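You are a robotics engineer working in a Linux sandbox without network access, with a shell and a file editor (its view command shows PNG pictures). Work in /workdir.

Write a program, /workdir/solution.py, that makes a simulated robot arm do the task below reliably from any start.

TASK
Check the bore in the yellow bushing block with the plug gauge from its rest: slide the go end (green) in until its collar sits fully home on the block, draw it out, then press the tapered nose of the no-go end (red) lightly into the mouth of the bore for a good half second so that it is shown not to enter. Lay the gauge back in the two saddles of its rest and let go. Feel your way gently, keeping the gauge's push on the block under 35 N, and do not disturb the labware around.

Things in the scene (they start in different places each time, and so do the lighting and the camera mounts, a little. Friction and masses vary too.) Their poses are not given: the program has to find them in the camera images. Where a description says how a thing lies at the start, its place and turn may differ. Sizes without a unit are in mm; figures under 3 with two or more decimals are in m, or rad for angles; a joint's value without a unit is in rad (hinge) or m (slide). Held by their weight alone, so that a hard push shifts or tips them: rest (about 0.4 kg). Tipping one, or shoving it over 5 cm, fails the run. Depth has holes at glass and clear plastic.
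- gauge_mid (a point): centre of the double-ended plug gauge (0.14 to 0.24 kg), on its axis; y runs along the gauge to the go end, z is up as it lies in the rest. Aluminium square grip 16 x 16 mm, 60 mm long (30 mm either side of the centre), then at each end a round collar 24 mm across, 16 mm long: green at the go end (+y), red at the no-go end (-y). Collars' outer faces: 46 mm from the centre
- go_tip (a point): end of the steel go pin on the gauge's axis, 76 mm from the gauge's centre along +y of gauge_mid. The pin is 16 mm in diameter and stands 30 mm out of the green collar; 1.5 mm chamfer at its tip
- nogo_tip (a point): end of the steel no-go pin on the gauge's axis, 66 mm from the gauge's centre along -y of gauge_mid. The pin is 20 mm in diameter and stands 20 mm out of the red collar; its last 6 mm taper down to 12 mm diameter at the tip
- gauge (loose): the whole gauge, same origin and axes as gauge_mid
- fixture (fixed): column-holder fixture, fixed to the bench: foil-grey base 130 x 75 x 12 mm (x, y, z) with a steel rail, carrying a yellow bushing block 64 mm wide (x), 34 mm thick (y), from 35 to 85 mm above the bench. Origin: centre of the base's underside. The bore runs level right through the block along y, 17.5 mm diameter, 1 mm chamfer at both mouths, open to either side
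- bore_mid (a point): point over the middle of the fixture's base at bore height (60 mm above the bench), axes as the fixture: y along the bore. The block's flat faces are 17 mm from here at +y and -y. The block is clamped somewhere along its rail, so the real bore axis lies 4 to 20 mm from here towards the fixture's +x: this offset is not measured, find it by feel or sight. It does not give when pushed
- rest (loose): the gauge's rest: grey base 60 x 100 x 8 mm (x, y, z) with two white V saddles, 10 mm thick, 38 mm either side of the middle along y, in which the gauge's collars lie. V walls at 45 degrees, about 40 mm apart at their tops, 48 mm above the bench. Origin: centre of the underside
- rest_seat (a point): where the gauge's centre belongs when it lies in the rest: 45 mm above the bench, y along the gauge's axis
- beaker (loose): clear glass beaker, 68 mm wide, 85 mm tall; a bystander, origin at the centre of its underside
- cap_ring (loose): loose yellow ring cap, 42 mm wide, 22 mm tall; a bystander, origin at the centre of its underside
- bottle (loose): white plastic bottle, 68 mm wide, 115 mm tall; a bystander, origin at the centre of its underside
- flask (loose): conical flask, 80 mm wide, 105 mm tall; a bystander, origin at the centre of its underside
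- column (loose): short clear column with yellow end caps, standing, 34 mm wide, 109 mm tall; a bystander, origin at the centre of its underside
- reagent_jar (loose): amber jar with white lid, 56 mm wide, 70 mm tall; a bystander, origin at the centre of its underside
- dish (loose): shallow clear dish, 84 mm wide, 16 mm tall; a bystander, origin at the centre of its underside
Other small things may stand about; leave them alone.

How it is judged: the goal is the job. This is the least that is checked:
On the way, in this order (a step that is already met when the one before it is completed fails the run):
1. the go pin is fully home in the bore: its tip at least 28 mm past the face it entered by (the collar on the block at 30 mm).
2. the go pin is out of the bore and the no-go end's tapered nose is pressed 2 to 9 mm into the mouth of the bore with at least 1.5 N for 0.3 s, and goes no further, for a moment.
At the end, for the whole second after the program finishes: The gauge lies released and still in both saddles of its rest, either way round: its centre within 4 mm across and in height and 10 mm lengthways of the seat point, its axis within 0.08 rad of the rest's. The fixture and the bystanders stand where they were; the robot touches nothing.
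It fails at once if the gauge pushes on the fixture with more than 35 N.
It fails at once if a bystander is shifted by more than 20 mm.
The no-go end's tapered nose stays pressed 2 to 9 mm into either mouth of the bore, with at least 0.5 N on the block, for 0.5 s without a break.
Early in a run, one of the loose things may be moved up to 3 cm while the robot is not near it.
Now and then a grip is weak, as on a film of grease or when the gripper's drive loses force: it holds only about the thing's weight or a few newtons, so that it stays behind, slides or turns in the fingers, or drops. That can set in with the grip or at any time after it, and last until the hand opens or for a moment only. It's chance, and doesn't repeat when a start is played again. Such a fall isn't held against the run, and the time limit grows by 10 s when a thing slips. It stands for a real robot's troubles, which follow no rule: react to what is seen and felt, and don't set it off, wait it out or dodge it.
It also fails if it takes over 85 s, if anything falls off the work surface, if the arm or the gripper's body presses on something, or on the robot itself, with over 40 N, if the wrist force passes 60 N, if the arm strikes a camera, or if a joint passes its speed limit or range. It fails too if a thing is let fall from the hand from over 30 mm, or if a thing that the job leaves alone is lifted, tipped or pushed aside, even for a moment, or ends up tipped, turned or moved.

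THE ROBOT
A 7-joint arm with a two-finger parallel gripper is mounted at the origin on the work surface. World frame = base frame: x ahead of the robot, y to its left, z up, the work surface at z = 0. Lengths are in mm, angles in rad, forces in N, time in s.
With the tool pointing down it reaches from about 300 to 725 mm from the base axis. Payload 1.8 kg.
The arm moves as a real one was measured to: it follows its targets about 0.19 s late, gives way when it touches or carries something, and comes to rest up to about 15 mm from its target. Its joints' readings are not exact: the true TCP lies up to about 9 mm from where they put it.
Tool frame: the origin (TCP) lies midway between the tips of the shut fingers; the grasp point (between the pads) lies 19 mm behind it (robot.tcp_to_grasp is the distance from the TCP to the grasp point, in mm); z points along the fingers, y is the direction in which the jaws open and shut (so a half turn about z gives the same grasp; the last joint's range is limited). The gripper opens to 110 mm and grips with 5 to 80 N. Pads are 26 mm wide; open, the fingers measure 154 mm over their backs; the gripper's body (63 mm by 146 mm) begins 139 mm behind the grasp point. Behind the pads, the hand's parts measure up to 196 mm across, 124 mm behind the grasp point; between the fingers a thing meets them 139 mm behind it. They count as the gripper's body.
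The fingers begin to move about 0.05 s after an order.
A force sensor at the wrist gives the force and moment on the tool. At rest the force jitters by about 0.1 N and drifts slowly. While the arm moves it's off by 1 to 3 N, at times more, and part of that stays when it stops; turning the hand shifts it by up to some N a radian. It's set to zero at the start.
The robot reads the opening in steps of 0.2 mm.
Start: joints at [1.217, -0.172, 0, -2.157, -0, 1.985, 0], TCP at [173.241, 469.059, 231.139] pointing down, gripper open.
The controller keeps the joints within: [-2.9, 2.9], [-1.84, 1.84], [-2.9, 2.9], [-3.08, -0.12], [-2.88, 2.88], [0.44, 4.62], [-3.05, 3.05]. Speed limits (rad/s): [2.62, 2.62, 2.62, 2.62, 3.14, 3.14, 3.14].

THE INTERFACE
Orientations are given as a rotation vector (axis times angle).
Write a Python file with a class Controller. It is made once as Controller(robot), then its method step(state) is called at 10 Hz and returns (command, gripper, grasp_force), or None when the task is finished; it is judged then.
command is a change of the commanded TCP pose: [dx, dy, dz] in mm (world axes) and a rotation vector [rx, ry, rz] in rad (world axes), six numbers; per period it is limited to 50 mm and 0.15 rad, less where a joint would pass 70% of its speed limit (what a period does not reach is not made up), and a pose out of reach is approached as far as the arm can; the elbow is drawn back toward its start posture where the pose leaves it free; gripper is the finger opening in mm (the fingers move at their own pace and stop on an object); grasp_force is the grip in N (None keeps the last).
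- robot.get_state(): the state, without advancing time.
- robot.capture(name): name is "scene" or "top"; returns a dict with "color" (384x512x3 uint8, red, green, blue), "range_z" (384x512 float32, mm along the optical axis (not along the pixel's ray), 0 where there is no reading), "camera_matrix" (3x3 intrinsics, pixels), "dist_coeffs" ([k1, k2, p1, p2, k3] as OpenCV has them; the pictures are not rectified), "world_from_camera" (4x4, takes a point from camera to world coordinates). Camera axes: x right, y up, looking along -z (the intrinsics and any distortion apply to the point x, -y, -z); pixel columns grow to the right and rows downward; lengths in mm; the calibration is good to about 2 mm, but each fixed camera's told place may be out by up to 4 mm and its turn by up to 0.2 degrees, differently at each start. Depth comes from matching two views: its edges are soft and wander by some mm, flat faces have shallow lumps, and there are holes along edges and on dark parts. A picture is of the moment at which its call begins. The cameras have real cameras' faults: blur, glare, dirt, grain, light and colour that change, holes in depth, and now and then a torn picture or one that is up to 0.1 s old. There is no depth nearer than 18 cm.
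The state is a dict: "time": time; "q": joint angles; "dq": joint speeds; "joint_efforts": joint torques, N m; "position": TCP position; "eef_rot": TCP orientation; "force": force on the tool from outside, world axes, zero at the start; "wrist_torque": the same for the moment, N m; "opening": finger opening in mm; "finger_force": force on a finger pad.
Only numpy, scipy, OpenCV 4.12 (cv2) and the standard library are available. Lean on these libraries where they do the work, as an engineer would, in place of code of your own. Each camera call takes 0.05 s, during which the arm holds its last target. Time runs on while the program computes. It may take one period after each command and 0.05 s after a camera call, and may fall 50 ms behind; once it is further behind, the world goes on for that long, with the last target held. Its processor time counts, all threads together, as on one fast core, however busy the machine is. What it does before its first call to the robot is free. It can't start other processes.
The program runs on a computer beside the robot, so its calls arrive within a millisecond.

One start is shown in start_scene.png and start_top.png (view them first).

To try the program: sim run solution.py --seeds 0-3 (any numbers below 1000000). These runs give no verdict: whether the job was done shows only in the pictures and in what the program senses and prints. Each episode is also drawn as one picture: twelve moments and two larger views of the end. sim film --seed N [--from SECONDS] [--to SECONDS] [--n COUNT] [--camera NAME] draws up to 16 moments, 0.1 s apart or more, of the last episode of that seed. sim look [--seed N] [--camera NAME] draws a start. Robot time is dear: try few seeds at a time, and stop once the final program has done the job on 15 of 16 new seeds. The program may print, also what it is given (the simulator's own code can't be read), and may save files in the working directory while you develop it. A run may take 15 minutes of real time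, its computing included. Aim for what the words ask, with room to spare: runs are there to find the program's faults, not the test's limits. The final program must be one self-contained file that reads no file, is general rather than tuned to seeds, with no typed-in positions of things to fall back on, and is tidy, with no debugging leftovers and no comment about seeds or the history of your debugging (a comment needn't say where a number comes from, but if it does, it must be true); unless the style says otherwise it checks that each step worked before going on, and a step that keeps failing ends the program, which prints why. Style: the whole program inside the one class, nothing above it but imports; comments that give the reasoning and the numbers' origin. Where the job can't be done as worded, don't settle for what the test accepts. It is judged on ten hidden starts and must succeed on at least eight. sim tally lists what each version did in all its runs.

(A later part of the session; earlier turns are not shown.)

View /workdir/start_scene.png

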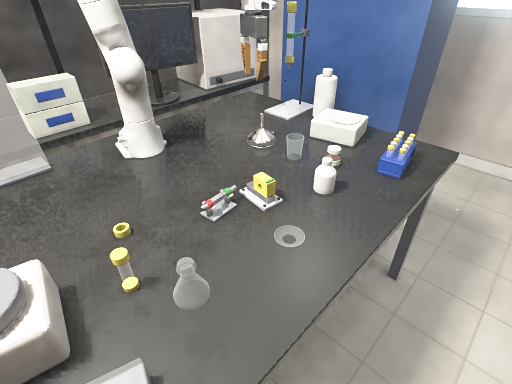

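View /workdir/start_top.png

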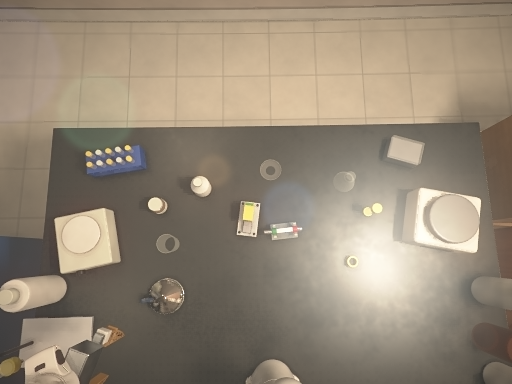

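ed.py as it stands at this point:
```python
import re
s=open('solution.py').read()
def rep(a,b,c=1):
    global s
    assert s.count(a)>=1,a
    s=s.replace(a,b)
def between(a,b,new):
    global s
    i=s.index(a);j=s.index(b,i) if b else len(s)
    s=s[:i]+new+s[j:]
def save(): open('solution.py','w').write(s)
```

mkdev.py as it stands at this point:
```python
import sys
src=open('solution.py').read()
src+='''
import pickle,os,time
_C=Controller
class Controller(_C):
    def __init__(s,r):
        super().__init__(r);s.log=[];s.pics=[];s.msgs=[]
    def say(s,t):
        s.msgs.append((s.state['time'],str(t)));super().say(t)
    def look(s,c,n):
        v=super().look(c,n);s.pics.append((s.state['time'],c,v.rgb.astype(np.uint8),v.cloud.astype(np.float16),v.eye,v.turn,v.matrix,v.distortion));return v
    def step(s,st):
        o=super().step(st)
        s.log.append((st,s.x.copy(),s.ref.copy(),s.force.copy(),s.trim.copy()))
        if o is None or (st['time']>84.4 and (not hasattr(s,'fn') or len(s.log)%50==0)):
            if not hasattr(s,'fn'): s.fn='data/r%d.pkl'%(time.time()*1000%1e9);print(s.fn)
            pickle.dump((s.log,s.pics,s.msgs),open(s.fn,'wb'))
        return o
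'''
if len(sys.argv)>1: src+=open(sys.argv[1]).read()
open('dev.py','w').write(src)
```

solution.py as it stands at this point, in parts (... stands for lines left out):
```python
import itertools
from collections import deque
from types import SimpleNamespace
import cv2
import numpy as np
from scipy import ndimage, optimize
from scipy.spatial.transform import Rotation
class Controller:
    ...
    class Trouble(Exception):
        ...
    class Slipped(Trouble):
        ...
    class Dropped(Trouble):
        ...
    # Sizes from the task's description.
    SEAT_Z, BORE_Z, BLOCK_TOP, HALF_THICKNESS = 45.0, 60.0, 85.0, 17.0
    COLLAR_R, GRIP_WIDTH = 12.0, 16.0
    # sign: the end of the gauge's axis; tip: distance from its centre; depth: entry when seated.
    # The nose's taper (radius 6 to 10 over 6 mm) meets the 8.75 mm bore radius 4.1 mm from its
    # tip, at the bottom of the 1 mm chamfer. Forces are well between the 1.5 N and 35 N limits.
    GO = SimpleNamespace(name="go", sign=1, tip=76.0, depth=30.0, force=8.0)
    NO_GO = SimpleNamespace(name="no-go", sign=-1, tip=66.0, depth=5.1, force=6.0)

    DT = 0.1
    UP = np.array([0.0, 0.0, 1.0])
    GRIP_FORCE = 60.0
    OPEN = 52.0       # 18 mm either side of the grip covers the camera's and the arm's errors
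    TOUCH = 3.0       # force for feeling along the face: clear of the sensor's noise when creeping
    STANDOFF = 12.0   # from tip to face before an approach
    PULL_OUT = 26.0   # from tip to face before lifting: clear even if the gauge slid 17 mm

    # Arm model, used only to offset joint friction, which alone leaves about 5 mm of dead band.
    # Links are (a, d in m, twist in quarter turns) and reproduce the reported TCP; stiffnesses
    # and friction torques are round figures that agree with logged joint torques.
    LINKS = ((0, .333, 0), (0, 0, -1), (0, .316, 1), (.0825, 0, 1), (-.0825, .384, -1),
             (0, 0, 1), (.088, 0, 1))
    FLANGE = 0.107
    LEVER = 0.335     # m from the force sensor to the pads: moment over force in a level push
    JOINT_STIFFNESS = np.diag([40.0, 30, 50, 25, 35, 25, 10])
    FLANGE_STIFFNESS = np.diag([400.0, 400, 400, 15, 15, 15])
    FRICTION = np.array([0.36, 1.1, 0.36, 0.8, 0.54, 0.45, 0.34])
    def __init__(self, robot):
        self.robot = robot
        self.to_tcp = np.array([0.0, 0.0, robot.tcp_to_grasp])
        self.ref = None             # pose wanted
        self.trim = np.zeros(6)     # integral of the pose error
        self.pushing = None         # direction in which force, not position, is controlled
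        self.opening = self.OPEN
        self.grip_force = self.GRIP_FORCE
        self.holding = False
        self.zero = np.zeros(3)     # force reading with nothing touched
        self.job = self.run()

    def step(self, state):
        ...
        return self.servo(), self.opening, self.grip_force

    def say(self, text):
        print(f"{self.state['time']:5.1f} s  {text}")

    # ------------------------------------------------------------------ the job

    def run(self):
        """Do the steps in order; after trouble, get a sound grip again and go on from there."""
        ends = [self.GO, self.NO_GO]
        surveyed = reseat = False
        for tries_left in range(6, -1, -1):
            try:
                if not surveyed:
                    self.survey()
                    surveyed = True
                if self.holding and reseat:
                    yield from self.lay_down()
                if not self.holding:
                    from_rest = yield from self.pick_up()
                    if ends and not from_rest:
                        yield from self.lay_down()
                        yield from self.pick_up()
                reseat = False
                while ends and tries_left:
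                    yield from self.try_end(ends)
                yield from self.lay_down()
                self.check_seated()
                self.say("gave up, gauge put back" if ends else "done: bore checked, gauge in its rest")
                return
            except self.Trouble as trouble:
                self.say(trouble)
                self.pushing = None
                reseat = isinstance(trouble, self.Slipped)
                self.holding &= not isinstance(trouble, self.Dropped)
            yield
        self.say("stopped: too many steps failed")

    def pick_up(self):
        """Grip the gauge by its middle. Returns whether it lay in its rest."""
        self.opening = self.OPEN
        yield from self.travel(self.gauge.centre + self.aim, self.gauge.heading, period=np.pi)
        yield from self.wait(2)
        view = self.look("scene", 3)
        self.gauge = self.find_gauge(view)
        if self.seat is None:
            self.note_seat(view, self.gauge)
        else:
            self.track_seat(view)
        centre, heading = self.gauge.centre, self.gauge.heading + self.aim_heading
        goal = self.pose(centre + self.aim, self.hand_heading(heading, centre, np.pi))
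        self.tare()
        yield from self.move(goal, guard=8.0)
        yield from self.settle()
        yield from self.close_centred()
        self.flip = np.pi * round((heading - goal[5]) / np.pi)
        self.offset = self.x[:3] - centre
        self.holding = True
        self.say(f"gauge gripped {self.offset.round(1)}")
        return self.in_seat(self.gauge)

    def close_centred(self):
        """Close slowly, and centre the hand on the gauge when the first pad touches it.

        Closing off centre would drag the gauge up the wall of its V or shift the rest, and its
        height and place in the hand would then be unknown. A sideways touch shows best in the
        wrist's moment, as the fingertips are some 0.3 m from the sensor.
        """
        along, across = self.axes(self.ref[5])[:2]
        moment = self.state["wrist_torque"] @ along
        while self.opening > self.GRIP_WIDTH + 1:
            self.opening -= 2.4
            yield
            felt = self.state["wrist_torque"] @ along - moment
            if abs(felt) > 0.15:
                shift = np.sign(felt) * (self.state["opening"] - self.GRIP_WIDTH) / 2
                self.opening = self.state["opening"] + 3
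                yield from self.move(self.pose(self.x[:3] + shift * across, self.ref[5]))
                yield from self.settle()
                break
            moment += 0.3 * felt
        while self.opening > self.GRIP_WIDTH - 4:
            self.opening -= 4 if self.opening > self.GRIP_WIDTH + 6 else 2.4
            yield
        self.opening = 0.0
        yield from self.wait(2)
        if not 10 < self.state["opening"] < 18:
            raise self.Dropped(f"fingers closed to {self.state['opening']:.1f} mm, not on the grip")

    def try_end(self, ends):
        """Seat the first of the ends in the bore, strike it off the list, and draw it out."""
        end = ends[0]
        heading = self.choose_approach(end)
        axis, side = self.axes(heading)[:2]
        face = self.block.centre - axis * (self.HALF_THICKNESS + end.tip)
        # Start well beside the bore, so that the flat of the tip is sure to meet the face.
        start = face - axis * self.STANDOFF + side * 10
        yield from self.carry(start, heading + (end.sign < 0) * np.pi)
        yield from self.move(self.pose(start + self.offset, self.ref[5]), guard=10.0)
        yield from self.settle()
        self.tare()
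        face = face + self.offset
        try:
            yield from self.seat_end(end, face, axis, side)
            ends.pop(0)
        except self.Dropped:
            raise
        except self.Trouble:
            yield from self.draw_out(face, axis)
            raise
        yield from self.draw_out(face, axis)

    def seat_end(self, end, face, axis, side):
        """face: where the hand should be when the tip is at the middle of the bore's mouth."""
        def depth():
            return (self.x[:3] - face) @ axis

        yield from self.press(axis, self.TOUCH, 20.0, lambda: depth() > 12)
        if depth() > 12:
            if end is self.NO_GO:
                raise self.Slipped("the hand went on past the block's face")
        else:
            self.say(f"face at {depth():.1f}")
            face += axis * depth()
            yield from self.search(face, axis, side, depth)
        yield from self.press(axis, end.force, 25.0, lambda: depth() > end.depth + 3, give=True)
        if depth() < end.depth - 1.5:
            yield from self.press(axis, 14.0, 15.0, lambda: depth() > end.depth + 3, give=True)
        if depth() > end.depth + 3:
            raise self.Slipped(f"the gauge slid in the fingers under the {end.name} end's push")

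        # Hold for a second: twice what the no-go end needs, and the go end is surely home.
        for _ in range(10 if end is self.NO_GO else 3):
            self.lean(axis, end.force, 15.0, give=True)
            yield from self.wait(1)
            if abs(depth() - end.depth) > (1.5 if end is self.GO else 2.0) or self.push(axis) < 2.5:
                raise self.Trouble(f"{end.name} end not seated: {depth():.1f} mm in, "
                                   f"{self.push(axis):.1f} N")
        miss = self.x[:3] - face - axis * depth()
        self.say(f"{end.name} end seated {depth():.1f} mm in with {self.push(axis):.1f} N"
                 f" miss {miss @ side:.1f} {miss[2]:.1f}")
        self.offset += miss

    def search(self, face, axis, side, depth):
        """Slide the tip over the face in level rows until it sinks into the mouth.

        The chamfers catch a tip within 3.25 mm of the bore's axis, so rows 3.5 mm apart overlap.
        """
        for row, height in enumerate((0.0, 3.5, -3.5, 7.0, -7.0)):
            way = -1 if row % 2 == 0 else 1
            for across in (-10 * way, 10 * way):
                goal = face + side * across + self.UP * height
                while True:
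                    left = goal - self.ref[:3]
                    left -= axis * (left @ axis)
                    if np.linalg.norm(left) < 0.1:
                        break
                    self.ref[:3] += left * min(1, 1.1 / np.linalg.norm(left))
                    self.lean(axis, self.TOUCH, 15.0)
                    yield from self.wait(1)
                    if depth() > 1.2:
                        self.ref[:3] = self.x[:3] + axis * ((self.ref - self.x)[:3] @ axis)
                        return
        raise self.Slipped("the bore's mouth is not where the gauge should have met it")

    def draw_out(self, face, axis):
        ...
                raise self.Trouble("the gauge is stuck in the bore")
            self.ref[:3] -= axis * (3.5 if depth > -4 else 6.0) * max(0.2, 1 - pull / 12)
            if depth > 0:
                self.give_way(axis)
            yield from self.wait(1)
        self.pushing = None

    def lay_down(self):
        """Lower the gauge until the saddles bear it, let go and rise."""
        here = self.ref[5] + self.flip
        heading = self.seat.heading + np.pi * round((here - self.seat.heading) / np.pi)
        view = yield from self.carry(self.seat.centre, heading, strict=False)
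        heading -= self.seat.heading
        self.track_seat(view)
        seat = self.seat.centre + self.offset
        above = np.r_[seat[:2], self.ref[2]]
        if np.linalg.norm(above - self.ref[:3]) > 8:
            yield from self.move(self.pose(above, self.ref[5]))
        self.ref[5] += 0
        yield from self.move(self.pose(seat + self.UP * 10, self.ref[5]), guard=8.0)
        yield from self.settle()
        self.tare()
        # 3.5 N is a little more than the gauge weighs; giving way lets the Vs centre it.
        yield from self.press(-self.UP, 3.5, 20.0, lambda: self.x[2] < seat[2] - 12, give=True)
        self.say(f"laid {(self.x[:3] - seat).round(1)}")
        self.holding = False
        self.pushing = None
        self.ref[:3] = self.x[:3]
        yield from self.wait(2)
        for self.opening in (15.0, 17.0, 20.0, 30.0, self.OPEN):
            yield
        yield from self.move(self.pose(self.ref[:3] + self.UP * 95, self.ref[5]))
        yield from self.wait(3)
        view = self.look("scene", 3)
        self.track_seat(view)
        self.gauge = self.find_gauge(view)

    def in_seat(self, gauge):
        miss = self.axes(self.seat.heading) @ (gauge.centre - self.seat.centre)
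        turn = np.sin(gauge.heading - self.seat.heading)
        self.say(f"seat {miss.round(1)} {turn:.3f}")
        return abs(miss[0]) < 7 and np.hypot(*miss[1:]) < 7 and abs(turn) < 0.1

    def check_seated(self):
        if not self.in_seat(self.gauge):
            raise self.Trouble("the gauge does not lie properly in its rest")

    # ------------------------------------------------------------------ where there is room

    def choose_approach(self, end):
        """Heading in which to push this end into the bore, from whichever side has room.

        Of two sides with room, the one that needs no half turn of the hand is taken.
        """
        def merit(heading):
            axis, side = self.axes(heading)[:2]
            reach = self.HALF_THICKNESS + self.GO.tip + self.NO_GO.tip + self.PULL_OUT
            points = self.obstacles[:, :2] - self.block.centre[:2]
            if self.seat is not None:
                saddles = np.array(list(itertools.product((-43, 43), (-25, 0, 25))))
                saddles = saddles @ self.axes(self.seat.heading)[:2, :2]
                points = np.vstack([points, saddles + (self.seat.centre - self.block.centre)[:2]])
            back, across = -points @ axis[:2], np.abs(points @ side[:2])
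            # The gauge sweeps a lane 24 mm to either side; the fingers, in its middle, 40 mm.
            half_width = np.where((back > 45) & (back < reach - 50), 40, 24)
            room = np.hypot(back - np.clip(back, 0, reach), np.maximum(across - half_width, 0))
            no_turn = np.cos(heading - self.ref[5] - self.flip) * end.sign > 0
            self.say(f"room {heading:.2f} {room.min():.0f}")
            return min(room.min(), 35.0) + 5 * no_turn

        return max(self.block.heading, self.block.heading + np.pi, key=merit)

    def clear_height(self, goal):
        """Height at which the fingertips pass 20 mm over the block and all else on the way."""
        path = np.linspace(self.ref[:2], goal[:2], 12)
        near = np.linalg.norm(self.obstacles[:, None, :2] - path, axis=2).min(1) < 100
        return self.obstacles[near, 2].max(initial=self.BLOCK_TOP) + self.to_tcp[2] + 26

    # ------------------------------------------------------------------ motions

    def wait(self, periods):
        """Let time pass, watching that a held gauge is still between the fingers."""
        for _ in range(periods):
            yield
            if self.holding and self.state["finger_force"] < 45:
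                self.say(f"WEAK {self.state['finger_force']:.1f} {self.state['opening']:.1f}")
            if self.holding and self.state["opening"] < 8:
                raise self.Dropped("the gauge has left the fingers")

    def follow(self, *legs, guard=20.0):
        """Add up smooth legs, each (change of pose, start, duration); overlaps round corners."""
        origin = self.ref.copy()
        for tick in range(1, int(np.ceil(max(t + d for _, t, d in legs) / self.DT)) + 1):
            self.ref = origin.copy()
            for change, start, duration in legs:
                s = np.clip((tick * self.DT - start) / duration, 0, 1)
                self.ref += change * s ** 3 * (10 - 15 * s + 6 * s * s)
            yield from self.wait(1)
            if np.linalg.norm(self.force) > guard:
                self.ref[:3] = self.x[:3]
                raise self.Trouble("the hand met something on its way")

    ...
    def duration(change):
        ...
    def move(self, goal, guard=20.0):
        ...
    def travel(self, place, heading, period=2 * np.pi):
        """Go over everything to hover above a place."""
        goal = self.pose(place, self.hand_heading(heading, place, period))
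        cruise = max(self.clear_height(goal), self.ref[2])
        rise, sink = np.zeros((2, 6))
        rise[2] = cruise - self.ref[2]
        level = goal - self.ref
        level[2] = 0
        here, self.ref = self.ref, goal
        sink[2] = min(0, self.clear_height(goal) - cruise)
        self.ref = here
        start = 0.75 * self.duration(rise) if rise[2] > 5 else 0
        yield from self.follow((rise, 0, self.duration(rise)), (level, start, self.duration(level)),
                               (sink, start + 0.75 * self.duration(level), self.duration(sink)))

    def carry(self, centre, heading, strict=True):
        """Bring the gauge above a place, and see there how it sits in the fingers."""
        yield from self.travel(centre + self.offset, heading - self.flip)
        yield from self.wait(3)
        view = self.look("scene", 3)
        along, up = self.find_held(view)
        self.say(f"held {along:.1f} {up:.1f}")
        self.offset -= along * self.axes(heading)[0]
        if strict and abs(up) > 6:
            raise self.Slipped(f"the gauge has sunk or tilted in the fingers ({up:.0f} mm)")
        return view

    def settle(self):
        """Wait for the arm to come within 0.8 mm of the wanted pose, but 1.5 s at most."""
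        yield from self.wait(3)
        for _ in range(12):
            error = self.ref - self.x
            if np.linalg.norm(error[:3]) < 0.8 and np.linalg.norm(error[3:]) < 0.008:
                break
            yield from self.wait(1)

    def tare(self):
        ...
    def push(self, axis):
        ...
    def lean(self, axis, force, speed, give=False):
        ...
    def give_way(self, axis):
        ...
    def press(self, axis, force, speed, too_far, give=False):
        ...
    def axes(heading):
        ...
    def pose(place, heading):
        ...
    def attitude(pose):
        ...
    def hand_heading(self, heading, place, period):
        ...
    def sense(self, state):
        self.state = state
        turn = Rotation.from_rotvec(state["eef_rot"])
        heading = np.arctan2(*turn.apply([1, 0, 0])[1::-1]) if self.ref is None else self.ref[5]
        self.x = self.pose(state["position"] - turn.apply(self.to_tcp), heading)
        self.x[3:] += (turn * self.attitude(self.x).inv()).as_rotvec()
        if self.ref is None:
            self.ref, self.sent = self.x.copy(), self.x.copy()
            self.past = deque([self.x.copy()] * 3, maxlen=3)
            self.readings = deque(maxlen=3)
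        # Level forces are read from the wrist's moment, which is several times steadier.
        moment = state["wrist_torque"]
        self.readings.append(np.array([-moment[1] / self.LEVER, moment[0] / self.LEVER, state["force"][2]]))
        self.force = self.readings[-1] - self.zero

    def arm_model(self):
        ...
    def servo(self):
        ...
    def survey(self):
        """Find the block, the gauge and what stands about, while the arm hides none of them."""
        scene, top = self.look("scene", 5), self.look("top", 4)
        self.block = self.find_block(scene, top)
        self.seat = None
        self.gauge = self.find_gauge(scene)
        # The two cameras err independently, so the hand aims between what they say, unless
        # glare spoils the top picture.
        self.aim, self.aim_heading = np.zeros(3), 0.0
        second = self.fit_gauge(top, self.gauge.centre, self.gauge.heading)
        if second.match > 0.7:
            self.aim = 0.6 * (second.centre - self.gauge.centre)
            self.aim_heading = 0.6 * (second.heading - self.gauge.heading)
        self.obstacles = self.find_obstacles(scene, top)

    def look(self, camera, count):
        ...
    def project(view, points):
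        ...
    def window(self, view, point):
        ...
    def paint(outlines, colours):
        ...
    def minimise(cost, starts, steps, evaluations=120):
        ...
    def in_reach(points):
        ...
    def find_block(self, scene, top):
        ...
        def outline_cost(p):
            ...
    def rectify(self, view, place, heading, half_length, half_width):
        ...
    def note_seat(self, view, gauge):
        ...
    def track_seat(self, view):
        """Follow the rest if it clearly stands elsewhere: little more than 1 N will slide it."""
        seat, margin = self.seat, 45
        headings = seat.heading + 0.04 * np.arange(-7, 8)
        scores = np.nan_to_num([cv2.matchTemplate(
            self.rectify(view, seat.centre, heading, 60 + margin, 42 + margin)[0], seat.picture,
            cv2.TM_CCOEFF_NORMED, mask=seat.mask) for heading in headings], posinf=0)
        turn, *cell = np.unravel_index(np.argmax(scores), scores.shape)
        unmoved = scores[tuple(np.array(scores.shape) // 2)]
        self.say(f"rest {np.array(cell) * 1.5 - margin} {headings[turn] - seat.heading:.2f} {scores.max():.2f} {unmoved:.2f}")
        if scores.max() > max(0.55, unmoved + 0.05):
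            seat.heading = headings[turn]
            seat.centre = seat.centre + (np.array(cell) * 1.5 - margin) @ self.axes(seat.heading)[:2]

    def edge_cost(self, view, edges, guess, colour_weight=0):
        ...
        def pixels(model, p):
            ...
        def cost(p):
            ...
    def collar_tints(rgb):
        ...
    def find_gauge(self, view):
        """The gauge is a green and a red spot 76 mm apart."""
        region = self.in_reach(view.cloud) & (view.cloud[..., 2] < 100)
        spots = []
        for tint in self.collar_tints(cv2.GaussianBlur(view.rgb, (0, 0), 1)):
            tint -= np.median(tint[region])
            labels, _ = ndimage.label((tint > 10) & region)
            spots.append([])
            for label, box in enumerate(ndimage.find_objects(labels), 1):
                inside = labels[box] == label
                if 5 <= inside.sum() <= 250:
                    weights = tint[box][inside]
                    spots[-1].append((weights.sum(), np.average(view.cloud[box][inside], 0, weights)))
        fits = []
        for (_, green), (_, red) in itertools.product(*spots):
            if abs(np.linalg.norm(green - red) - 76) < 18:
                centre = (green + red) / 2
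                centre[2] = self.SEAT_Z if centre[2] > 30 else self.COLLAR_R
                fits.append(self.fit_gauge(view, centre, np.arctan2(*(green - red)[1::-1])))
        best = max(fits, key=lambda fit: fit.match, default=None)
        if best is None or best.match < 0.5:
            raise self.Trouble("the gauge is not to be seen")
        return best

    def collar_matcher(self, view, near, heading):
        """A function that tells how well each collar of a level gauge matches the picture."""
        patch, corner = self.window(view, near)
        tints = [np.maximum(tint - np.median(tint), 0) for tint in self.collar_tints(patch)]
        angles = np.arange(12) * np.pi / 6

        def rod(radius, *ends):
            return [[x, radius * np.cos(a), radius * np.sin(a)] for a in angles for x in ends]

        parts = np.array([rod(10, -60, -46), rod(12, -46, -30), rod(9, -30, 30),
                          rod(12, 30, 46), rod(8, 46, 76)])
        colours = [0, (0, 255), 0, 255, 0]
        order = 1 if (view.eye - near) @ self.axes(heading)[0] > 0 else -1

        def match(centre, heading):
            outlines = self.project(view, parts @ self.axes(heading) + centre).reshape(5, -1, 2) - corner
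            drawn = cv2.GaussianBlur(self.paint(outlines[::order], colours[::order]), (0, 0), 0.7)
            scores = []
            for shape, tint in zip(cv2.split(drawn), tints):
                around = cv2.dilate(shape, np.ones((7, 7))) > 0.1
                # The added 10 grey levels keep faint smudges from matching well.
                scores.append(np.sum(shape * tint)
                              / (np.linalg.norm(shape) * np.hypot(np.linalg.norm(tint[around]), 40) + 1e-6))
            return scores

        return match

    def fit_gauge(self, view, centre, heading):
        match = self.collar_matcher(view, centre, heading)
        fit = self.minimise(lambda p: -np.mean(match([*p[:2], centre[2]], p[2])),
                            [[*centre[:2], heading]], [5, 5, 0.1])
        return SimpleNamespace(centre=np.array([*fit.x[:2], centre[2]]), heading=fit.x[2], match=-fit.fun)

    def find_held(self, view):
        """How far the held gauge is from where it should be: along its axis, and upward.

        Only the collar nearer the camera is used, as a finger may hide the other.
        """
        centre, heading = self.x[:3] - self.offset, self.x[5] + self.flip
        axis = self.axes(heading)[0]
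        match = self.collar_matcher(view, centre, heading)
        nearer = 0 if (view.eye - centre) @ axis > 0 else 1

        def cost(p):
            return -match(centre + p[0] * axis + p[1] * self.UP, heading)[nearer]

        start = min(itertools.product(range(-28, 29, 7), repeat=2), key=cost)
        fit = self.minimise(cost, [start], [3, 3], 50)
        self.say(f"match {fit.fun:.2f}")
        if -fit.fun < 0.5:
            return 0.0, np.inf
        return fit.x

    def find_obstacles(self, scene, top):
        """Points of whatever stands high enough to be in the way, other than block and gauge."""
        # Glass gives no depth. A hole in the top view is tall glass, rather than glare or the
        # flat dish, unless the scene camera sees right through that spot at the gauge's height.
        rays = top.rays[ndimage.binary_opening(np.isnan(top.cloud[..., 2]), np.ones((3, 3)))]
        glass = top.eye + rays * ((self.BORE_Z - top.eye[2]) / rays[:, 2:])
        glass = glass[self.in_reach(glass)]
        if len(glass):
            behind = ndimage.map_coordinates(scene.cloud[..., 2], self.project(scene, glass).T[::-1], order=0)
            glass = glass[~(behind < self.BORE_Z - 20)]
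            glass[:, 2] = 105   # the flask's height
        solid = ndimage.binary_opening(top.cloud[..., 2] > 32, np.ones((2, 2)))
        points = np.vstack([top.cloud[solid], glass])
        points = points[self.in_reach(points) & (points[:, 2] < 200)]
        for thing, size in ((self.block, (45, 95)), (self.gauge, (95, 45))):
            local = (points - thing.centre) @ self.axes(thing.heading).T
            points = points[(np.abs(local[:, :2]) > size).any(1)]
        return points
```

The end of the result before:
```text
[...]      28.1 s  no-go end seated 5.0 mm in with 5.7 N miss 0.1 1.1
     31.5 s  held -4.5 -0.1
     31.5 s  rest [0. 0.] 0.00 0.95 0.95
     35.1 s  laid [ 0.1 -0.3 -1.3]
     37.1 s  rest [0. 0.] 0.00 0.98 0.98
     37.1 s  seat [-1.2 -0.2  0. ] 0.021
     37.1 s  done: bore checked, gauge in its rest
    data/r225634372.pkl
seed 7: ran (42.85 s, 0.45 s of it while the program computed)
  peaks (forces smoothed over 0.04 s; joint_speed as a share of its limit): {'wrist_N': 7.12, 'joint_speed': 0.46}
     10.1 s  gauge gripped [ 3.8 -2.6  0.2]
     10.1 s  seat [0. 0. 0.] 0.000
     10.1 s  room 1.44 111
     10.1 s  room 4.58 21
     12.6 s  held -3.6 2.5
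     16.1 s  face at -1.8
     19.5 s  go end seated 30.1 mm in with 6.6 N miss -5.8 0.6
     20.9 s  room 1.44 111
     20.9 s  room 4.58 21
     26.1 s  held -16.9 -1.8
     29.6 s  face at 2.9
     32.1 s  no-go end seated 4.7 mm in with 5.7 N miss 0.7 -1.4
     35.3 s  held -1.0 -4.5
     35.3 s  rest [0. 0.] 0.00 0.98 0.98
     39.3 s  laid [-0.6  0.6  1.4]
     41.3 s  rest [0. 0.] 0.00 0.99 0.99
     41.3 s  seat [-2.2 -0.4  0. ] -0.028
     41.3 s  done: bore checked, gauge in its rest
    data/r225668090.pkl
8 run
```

```bash
cd /workdir; cat > p3.py <<'E'
from ed import *
between("    def run(self):","    def close_centred",'''    def run(self):
        """Do the steps in order; after trouble, get a sound grip again and go on from there."""
        ends = [self.GO, self.NO_GO]
        for tries_left in reversed(range(self.TRIES)):
            try:
                if self.obstacles is None:
                    self.survey()
                if self.holding and self.slipped:
                    yield from self.lay_down()
                if not self.holding:
                    yield from self.pick_up()
                    if ends and self.slipped:
                        yield from self.lay_down()
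                        yield from self.pick_up()
                while ends and tries_left:
                    yield from self.try_end(ends)
                yield from self.lay_down()
                if not self.in_seat(self.gauge):
                    raise self.Trouble("the gauge does not lie properly in its rest")
                self.say(f"gave up on the {ends[0].name} end; gauge put back" if ends else
                         "done: the go end enters, the no-go end does not; gauge back in its rest")
                return
            except self.Trouble as trouble:
                self.say(trouble)
                self.pushing = None
                self.slipped |= isinstance(trouble, self.Slipped)
                if isinstance(trouble, self.Dropped):
                    self.holding, self.gauge = False, None
            yield
        self.say("stopped: too many steps failed")

    def pick_up(self):
        """Grip the gauge by its middle, wherever it lies."""
        self.opening, self.grip_force = self.OPEN, self.GRIP_FORCE
        if self.gauge is None:
            yield from self.seek_gauge()
        expected = self.gauge
        yield from self.travel(expected.centre + self.aim, expected.heading, period=np.pi)
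        yield from self.wait(1)
        # Look again from close by: things may have been moved, and a dropped gauge rolls.
        view = self.look("scene", 3)
        self.gauge = self.find_gauge(view) or expected
        if self.seat is None:
            self.note_seat(view, self.gauge)
        else:
            self.track_seat(view)
        centre, heading = self.gauge.centre, self.gauge.heading + self.aim_heading
        goal = self.pose(centre + self.aim, self.hand_heading(heading, centre, np.pi))
        self.say(f"moved {(centre - expected.centre).round(1)} at {centre.round(1)} {heading:.2f}")
        if np.linalg.norm(centre - expected.centre) > 5:
            yield from self.move(self.pose([*goal[:2], self.ref[2]], goal[5]))
        self.tare()
        seated = self.in_seat(self.gauge)
        if seated:
            yield from self.move(goal, guard=8.0)
        else:
            # The fingertips may meet the bench or whatever the gauge lies on: feel for it.
            yield from self.move(self.pose(goal[:3] + self.UP * 28, goal[5]), guard=8.0)
            yield from self.wait(3)
            self.tare()
            yield from self.press(-self.UP, self.TOUCH, 25.0, lambda: self.x[2] < goal[2] + 3)
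            self.pushing = None
            self.ref[2] = self.x[2] + 2.5
        yield from self.settle()
        yield from self.close_centred()
        self.flip = np.pi * round((heading - goal[5]) / np.pi)
        self.grip_offset = self.x[:3] - centre
        self.offset = self.grip_offset.copy()
        # Only in its rest is the gauge known to be level and at a known height.
        self.holding, self.slipped = True, not seated
        self.say("gauge gripped " + ("in its rest" if seated else "outside its seat") + f" {self.offset.round(1)}")

    def seek_gauge(self):
        """Find a lost gauge; if the scene camera cannot see it, clear the top camera's view."""
        yield from self.move(self.pose([*self.ref[:2], max(self.ref[2], 160.0)], self.ref[5]))
        yield from self.wait(3)
        self.gauge = self.find_gauge(self.look("scene", 3))
        if self.gauge is None:
            yield from self.move(self.pose([*self.ref[:2], self.home[2]], self.ref[5]))
            yield from self.move(self.home)
            self.gauge = self.find_gauge(self.look("top", 3)) or self.find_gauge(self.look("scene", 3))
        if self.gauge is None:
            raise self.Trouble("the gauge is not to be seen")

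''')
rep('''        if not 10 < self.state["opening"] < 18:''','''        if not 9 < self.state["opening"] < 23:   # the pads give 3 mm; the grip's diagonal is 22.6''')
between("    def try_end","    def seat_end",'''    def try_end(self, ends):
        """Seat the first of the ends in the bore, strike it off the list, and draw it out."""
        end = ends[0]
        heading = self.choose_approach(end)
        axis, side = self.axes(heading)[:2]
        face = self.block.centre - axis * (self.HALF_THICKNESS + end.tip)
        # Start well beside the bore, so that the flat of the tip is sure to meet the face.
        start = face - axis * self.STANDOFF + side * self.SWEEP
        yield from self.travel(start + self.offset, heading + (end.sign < 0) * np.pi - self.flip)
        yield from self.wait(2)
        # Seen next to the block, the gauge shares the camera's errors with it. A half turn of
        # the hand also reverses however far off centre the gauge was gripped.
        seen = self.find_held(self.look("scene", 3), side)
        if seen is None or abs(seen @ side) > 14:
            raise self.Slipped("the gauge is not seen where the hand should hold it")
        self.say(f"held {seen @ axis:.1f} {seen @ side:.1f}")
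        self.offset -= seen
        yield from self.move(self.pose(start + self.offset, self.ref[5]), guard=10.0)
        yield from self.settle()
        self.tare()
        face = face + self.offset
        try:
            yield from self.seat_end(end, face, axis, side)
            ends.pop(0)
            yield from self.draw_out(face, axis)
        except self.Dropped:
            raise
        except self.Trouble as trouble:
            if isinstance(trouble, self.Slipped) and end is self.GO and (self.x[:3] - face) @ axis > 15:
                yield from self.grip_anew()
            yield from self.draw_out(face, axis)
            raise

    def grip_anew(self):
        """Open and shut the fingers while the bore bears the gauge, lest it fall on the way out."""
        self.holding, self.slipped = False, True
        self.ref[:3] = self.x[:3]
        yield from self.wait(2)
        for self.opening in (17.0, 22.0, 28.0, 28.0, 22.0, 17.0, 0.0, 0.0, 0.0):
            yield
        self.holding = True

''')
between("        for row, height in enumerate","        raise self.Slipped(\"the bore's",'''        for row, height in enumerate((0.0, 3.5, -3.5, 7.0, -7.0)):
            for across in np.array([self.SWEEP, -self.SWEEP]) * (-1) ** row:
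                goal = face + side * across + self.UP * height
                while True:
                    left = goal - self.ref[:3]
                    left -= axis * (left @ axis)
                    if np.linalg.norm(left) < 0.1:
                        break
                    self.ref[:3] += left * min(1, 1.1 / np.linalg.norm(left))
                    self.lean(axis, self.TOUCH, 15.0)
                    yield from self.wait(1)
                    if depth() > 1.2:
                        # Stop sliding, but keep the push.
                        self.ref[:3] = self.x[:3] + axis * ((self.ref - self.x)[:3] @ axis)
                        return
                    if depth() < -1.0 and self.push(axis) > self.TOUCH / 2:
                        face += axis * depth()   # the first touch was in the mouth, not on the face
''')
between("    def lay_down","    # ------------------------------------------------------------------ where",'''    def lay_down(self):
        """Lower the gauge until the saddles bear it, let go, rise and look at the result."""
        self.offset = self.grip_offset.copy()
        barely_lifted = np.linalg.norm((self.ref[:3] - self.offset - self.seat.centre)[:2]) < 3 and \\
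            self.slipped and self.in_seat(self.gauge) and self.ref[2] - self.offset[2] < self.SEAT_Z + 30
        if not barely_lifted:
            yield from self.travel(self.seat.centre + self.offset, self.seat.heading - self.flip)
            yield from self.wait(2)
            view = self.look("scene", 3)
            self.track_seat(view)
            # The camera's word on the lengthways place is good to some 3 mm, so the place of
            # the grip is preferred unless there is reason to doubt it.
            seen = self.find_held(view, self.UP)
            self.say(f"held {seen}")
            if seen is not None and (self.slipped or np.linalg.norm(seen[:2]) > 6):
                self.offset[:2] -= seen[:2]
            self.slipped |= seen is None or abs(seen[2]) > 7
        seat = self.pose(self.seat.centre + self.offset, self.hand_heading(
            self.seat.heading - self.flip, self.seat.centre, 2 * np.pi))
        if barely_lifted:
            yield from self.move(seat)
        else:
            if np.linalg.norm(seat[:2] - self.ref[:2]) > 8:
                yield from self.move(self.pose([*seat[:2], self.ref[2]], seat[5]))
            height = 32 if self.slipped else 10   # a slipped gauge may hang low
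            yield from self.move(self.pose(seat[:3] + self.UP * height, seat[5]), guard=8.0)
            yield from self.wait(4)
            self.tare()
            if self.slipped:
                self.grip_force = 8.0   # lets a tilted gauge swing level as it lands
            # 3.5 N is a little more than the gauge weighs; giving way lets the Vs centre it.
            yield from self.press(-self.UP, 3.5, 20.0, lambda: self.x[2] < seat[2] - 10, give=True)
            self.pushing = None
            self.ref[:3] = self.x[:3]
        self.say(f"laid {(self.x - seat)[:3].round(1)}")
        self.holding = False
        yield from self.wait(2)
        for self.opening in (15.0, 17.0, 20.0, 30.0, self.OPEN):
            yield
        self.gauge = None
        yield from self.move(self.pose(self.ref[:3] + self.UP * 95, self.ref[5]))
        yield from self.wait(2)
        view = self.look("scene", 3)
        self.track_seat(view)
        self.gauge = self.find_gauge(view)
        if self.gauge is None:
            yield from self.seek_gauge()

    def in_seat(self, gauge):
        """The limits lie between the camera's scatter and a collar's slipping off its saddle."""
        along, across, up = self.axes(self.seat.heading) @ (gauge.centre - self.seat.centre)
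        self.say(f"seat {along:.1f} {across:.1f} {up:.1f} {gauge.heading - self.seat.heading:.3f}")
        return abs(along) < 7.5 and np.hypot(across, up) < 7 and abs(np.sin(gauge.heading - self.seat.heading)) < 0.1

''')
between("    def wait(self","    def follow",'''    def wait(self, periods):
        """Let time pass, watching the grip on a held gauge."""
        for _ in range(periods):
            yield
            if self.holding and self.state["opening"] < 8:
                raise self.Dropped("the gauge has left the fingers")
            if self.holding and not self.slipped and self.state["finger_force"] < self.GRIP_FORCE / 2:
                self.slipped = True
                raise self.Slipped(f"the grip has gone weak ({self.state['finger_force']:.0f} N)")

''')
between("    def carry(","    def settle","")
rep('''        here, self.ref = self.ref, goal
        sink[2] = min(0, self.clear_height(goal) - cruise)
        self.ref = here
''','''        sink[2] = self.clear_height(goal, goal) - cruise
''')
rep("max(self.clear_height(goal), self.ref[2])","max(self.clear_height(self.ref, goal), self.ref[2])")
rep("def clear_height(self, goal):","def clear_height(self, start, goal):")
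rep("np.linspace(self.ref[:2], goal[:2], 12)","np.linspace(start[:2], goal[:2], 12)")
rep('''        self.holding = False
        self.zero''','''        self.holding = False
        self.slipped = False        # the gauge's place in the fingers is in doubt
        self.seat = self.obstacles = None
        self.depth_bias = np.zeros(3)
        self.zero''')
rep('''        self.seat = None
        self.gauge = self.find_gauge(scene)
''','''        self.gauge = self.find_gauge(scene)
        if self.gauge is None:
            raise self.Trouble("the gauge is not to be seen")
        self.depth_bias = self.gauge.by_depth - self.gauge.centre
''')
rep("self.ref, self.sent = self.x.copy(), self.x.copy()","self.ref, self.sent, self.home = self.x.copy(), self.x.copy(), self.x.copy()")
rep('''    STANDOFF =''','''    SWEEP = 10.0      # how far to either side of the expected bore the tip feels
    TRIES = 6
    STANDOFF =''')
rep("depth=5.1, force=6.0","depth=5.1, force=5.0")
between("        fits = []\n","    def collar_matcher",'''        fits = []
        for (_, green), (_, red) in itertools.product(*spots):
            if abs(np.linalg.norm(green - red) - 76) < 18:
                by_depth, heading = (green + red) / 2, np.arctan2(*(green - red)[1::-1])
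                centre = by_depth - self.depth_bias
                # Lying level in the rest or on the bench, its height is known and the colours
                # place it well; propped on something, the coarser depth has to do.
                level = self.seat is None or abs(green[2] - red[2]) < 18
                if self.seat is None or (level and abs(centre[2] - self.SEAT_Z) < 13):
                    centre[2] = self.SEAT_Z
                elif level and centre[2] < 26:
                    centre[2] = self.COLLAR_R
                fit = self.fit_gauge(view, centre, heading)
                if not level:
                    fit.centre, fit.heading = centre, heading
                fit.by_depth = by_depth
                self.say(f"gauge {green.round()} {red.round()} {fit.match:.2f}")
                fits.append(fit)
        return max((fit for fit in fits if fit.match > 0.5), key=lambda fit: fit.match, default=None)

''')
rep('"""The gauge is a green and a red spot 76 mm apart."""','"""The gauge, a green and a red spot 76 mm apart, or None."""')
between("    def find_held","    def find_obstacles",'''    def find_held(self, view, other):
        """How far the held gauge is from where it should be, or None if it is not seen.

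        Only the collar nearer the camera is used, as a finger may hide the other. That gives two
        of the three coordinates: along the gauge, and in the other direction named.
        """
        centre, heading = self.x[:3] - self.offset, self.x[5] + self.flip
        plane = np.array([self.axes(heading)[0], other])
        match = self.collar_matcher(view, centre, heading)
        nearer = 0 if (view.eye - centre) @ plane[0] > 0 else 1

        def cost(p):
            return -match(centre + p @ plane, heading)[nearer]

        start = min(np.mgrid[-28:29:7, -28:29:7].reshape(2, -1).T, key=cost)
        fit = self.minimise(cost, [start], [3, 3], 50)
        return fit.x @ plane if -fit.fun > 0.5 else None

''')
rep("scores.max() > max(0.55, unmoved + 0.05)","scores.max() > max(0.6, unmoved + 0.04)")
save()
E
python3 p3.py; python3 mkdev.py; sim run dev.py --seeds 1,8-14 | grep -v 'drawn\|printed\|room\|  gauge \['
```

```text
seed 1: ran (35.96 s, 0.46 s of it while the program computed)
  peaks (forces smoothed over 0.04 s; joint_speed as a share of its limit): {'wrist_N': 7.23, 'joint_speed': 0.36}
      3.9 s  moved [-0.1 -0.2  0. ] at [521.9 105.3  45. ] 1.58
      3.9 s  seat 0.0 0.0 0.0 0.000
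      7.8 s  gauge gripped in its rest [ 4.1  4.9 -0.8]
     10.4 s  held 3.2 -6.4
     13.9 s  face at 1.4
     17.3 s  go end seated 30.3 mm in with 6.5 N miss -2.3 0.1
     21.0 s  held 3.1 -0.7
     24.6 s  face at 1.6
     27.1 s  no-go end seated 4.8 mm in with 4.9 N miss -0.7 0.6
     29.9 s  rest [0. 0.] 0.00 0.90 0.90
     29.9 s  held [-0.03892271  1.64748744 -1.55844632]
     32.5 s  laid [ 0.1 -0.2 -0.1]
     34.4 s  rest [0. 0.] 0.00 0.98 0.98
     34.4 s  seat -1.4 -1.2 0.0 0.013
     34.4 s  done: the go end enters, the no-go end does not; gauge back in its rest
    data/r225838127.pkl
seed 8: ran (38.57 s, 0.47 s of it while the program computed)
  peaks (forces smoothed over 0.04 s; joint_speed as a share of its limit): {'wrist_N': 6.64, 'joint_speed': 0.32}
      4.5 s  moved [-1.3  0.1  0. ] at [ 415.5 -113.8   45. ] 1.38
      4.5 s  seat 0.0 0.0 0.0 0.000
     10.1 s  gauge gripped in its rest [ 0.6 -0.7  0.3]
     12.6 s  held -5.4 -4.9
     15.1 s  face at -2.6
     18.4 s  go end seated 30.4 mm in with 6.1 N miss -3.6 -0.1
     22.1 s  held 4.6 2.2
     26.1 s  face at 6.8
     28.3 s  no-go end seated 4.8 mm in with 4.8 N miss 2.8 0.7
     32.1 s  rest [0. 0.] 0.04 0.83 0.83
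     32.1 s  held [ 0.17104235  0.82747213 -3.0219748 ]
     35.1 s  laid [ 0.4 -0.  -0.2]
     37.0 s  rest [0. 0.] 0.00 0.99 0.99
     37.0 s  seat -1.1 -1.2 0.0 -0.008
     37.0 s  done: the go end enters, the no-go end does not; gauge back in its rest
    data/r225842903.pkl
seed 9: ran (95.2 s, 1.2 s of it while the program computed)
  peaks (forces smoothed over 0.04 s; joint_speed as a share of its limit): {'wrist_N': 7.41, 'joint_speed': 0.44}
      4.3 s  moved [-0.1  0.2  0. ] at [536.4  17.3  45. ] 1.33
      4.3 s  seat 0.0 0.0 0.0 0.000
      9.4 s  gauge gripped in its rest [11.4 -2.6 -0.9]
     14.1 s  held -12.6 7.3
     14.6 s  the grip has gone weak (24 N)
     19.0 s  rest [0. 0.] 0.00 0.89 0.89
     19.0 s  held [-0.09829631 -0.40993425 -6.63335419]
     22.6 s  laid [-0.1  0.4  3.4]
     24.5 s  rest [0. 0.] 0.00 0.98 0.98
     25.5 s  rest [0. 0.] 0.00 0.98 0.98
     25.5 s  moved [ 0.4 -0.3  0. ] at [536.1  17.9  45. ] 1.32
     25.5 s  seat 0.5 0.5 0.0 -0.007
     29.0 s  gauge gripped in its rest [ 6.9 -2.   0.5]
     33.7 s  held -12.7 3.0
     37.0 s  face at 2.4
     43.3 s  the gauge slid in the fingers under the go end's push
     48.0 s  rest [-1.5  4.5] 0.00 0.88 0.70
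     48.0 s  held [ -2.56618911 -10.6522237  -10.62631226]
     51.8 s  laid [1.8 0.2 9.3]
     53.7 s  rest [0.  1.5] 0.00 0.96 0.94
     54.8 s  rest [0.  1.5] 0.00 0.96 0.94
     54.8 s  moved [-0.5  0.   0. ] at [530.1  19.4  45. ] 1.34
     54.8 s  seat 2.0 2.2 0.0 0.012
     58.8 s  gauge gripped in its rest [11.5 -2.9  0.2]
     63.5 s  held -10.9 7.6
     67.2 s  face at 2.7
     73.0 s  go end seated 30.5 mm in with 6.4 N miss 1.4 2.5
     79.6 s  held 8.9 -1.7
     83.2 s  face at -1.2
    data/r225894626.pkl
     85.8 s  no-go end seated 5.0 mm in with 4.8 N miss -1.6 -0.8
     88.8 s  rest [0.  1.5] 0.00 0.87 0.85
     88.8 s  held [ 0.07568915  0.315598   -0.87216067]
     91.7 s  laid [-1.7  0.2  0. ]
     93.6 s  rest [1.5 3. ] 0.00 0.96 0.93
     93.6 s  seat -0.4 1.7 0.0 -0.013
     93.6 s  done: the go end enters, the no-go end does not; gauge back in its rest
seed 10: ran (66.51 s, 0.81 s of it while the program computed)
  peaks (forces smoothed over 0.04 s; joint_speed as a share of its limit): {'wrist_N': 6.88, 'joint_speed': 0.45}
      3.9 s  moved [ 1.4 -0.2  0. ] at [527.1 116.1  45. ] 1.51
      3.9 s  seat 0.0 0.0 0.0 0.000
      8.2 s  gauge gripped in its rest [ 4.  -1.5 -1.1]
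     10.8 s  held 4.5 -0.9
     14.4 s  face at 2.0
     19.8 s  the gauge slid in the fingers under the go end's push
     22.5 s  rest [0. 0.] 0.00 0.93 0.93
     22.5 s  held [ -0.31803336  -5.83296533 -10.92694855]
     25.8 s  laid [ 0.2 -0.3  5.6]
     27.7 s  rest [0. 0.] 0.00 0.99 0.99
     28.7 s  rest [0. 0.] 0.00 0.99 0.99
     28.7 s  moved [-0.1 -0.1  0. ] at [526.6 115.6  45. ] 1.50
     28.7 s  seat -0.6 0.4 0.0 -0.010
     32.1 s  gauge gripped in its rest [ 0.8 -2.8  0.4]
     34.8 s  held 3.7 1.1
     38.3 s  face at 1.2
     41.6 s  go end seated 30.5 mm in with 6.5 N miss -2.1 0.1
     48.1 s  held 7.8 -1.7
     51.6 s  face at 0.3
     54.4 s  no-go end seated 4.9 mm in with 4.9 N miss -2.1 -0.6
     60.4 s  rest [-1.5  3. ] -0.04 0.91 0.80
     60.4 s  held [-0.11132439 -2.07628365  2.41613209]
     63.0 s  laid [ 2.2 -0.6 -0.1]
     64.9 s  rest [0.  1.5] 0.00 0.95 0.94
     64.9 s  seat -1.5 1.7 0.0 0.027
     64.9 s  done: the go end enters, the no-go end does not; gauge back in its rest
    data/r225875270.pkl
seed 11: ran (44.34 s, 0.44 s of it while the program computed)
  peaks (forces smoothed over 0.04 s; joint_speed as a share of its limit): {'wrist_N': 7.1, 'joint_speed': 0.49}
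      4.9 s  moved [-0.5  0.1  0. ] at [ 565.1 -173.7   45. ] 1.80
      4.9 s  seat 0.0 0.0 0.0 0.000
     10.5 s  gauge gripped in its rest [ 4.8  1.6 -0.4]
     16.3 s  held -10.7 -5.0
     19.8 s  face at 1.0
     22.8 s  go end seated 29.9 mm in with 6.3 N miss 0.4 0.9
     29.3 s  held 12.7 -1.0
     32.9 s  face at 0.0
     35.2 s  no-go end seated 4.5 mm in with 4.6 N miss -0.1 -1.3
     38.3 s  rest [0. 0.] 0.00 0.93 0.93
     38.3 s  held [-0.55713487  2.3735514  -2.34932077]
     40.9 s  laid [ 0.2  0.4 -0.1]
     42.8 s  rest [0. 0.] 0.00 1.00 1.00
     42.8 s  seat -0.1 -0.6 0.0 0.022
     42.8 s  done: the go end enters, the no-go end does not; gauge back in its rest
    data/r225883794.pkl
seed 12: ran (44.15 s, 0.45 s of it while the program computed)
  peaks (forces smoothed over 0.04 s; joint_speed as a share of its limit): {'wrist_N': 7.2, 'joint_speed': 0.49}
      4.1 s  moved [-0.9  0.2  0. ] at [477.6  15.5  45. ] 1.77
      4.1 s  seat 0.0 0.0 0.0 0.000
      9.4 s  gauge gripped in its rest [-2.8  4.1 -0.1]
     15.0 s  held -4.2 -1.5
     18.8 s  face at 4.2
     21.8 s  go end seated 30.2 mm in with 6.4 N miss 1.9 1.0
     28.4 s  held 5.3 -1.1
     31.8 s  face at 0.4
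     34.1 s  no-go end seated 4.7 mm in with 4.7 N miss -0.3 -1.0
     37.4 s  rest [0.  1.5] 0.00 0.82 0.80
     37.4 s  held [-0.15802145  0.76913682 -1.94178772]
     40.7 s  laid [-1.9  0.2 -0.1]
     42.6 s  rest [0. 3.] 0.00 0.97 0.86
     42.6 s  seat 0.4 -0.4 0.0 0.011
     42.6 s  done: the go end enters, the no-go end does not; gauge back in its rest
    data/r225889587.pkl
seed 13: ran (37.56 s, 0.46 s of it while the program computed)
  peaks (forces smoothed over 0.04 s; joint_speed as a share of its limit): {'wrist_N': 7.03, 'joint_speed': 0.46}
      4.1 s  moved [-0.3  0.2  0. ] at [483.7  38.1  45. ] 1.77
      4.1 s  seat 0.0 0.0 0.0 0.000
      9.5 s  gauge gripped in its rest [ 5.1  2.6 -0.1]
     11.9 s  held 4.5 1.2
     15.2 s  face at 0.9
     18.5 s  go end seated 30.4 mm in with 6.6 N miss -1.6 0.3
     22.2 s  held 3.5 0.6
     25.9 s  face at 2.3
     28.2 s  no-go end seated 4.8 mm in with 4.5 N miss 1.8 0.8
     31.3 s  rest [0.  1.5] 0.00 0.93 0.92
     31.3 s  held [-0.22781876  1.04044601 -1.13558006]
     34.1 s  laid [-0.2  0.2 -0. ]
     36.0 s  rest [0. 0.] 0.00 0.98 0.98
     36.0 s  seat -0.4 0.5 0.0 0.020
     36.0 s  done: the go end enters, the no-go end does not; gauge back in its rest
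    data/r225918570.pkl
seed 14: ran (37.6 s, 0.8 s of it while the program computed)
  peaks (forces smoothed over 0.04 s; joint_speed as a share of its limit): {'wrist_N': 7.02, 'joint_speed': 0.36}
      3.9 s  moved [-0.4  0.3  0. ] at [568.6 130.4  45. ] 1.56
      3.9 s  seat 0.0 0.0 0.0 0.000
      9.2 s  gauge gripped in its rest [10.3 -0.6 -0.4]
     11.7 s  held -0.2 -8.2
     15.2 s  face at -1.9
     18.7 s  go end seated 30.4 mm in with 6.6 N miss -3.8 0.6
     22.4 s  held 0.1 -0.0
     26.2 s  face at 1.9
     28.5 s  no-go end seated 4.8 mm in with 4.7 N miss 0.2 0.2
     31.2 s  rest [0. 0.] 0.00 0.93 0.93
     31.2 s  held [-0.00443813 -0.21571232 -1.021797  ]
     34.0 s  laid [ 0.2 -0.6 -0.1]
     35.9 s  rest [0. 0.] 0.00 0.98 0.98
     35.9 s  seat -1.2 0.0 0.0 0.002
     35.9 s  done: the go end enters, the no-go end does not; gauge back in its rest
    data/r225926460.pkl
8 run
```

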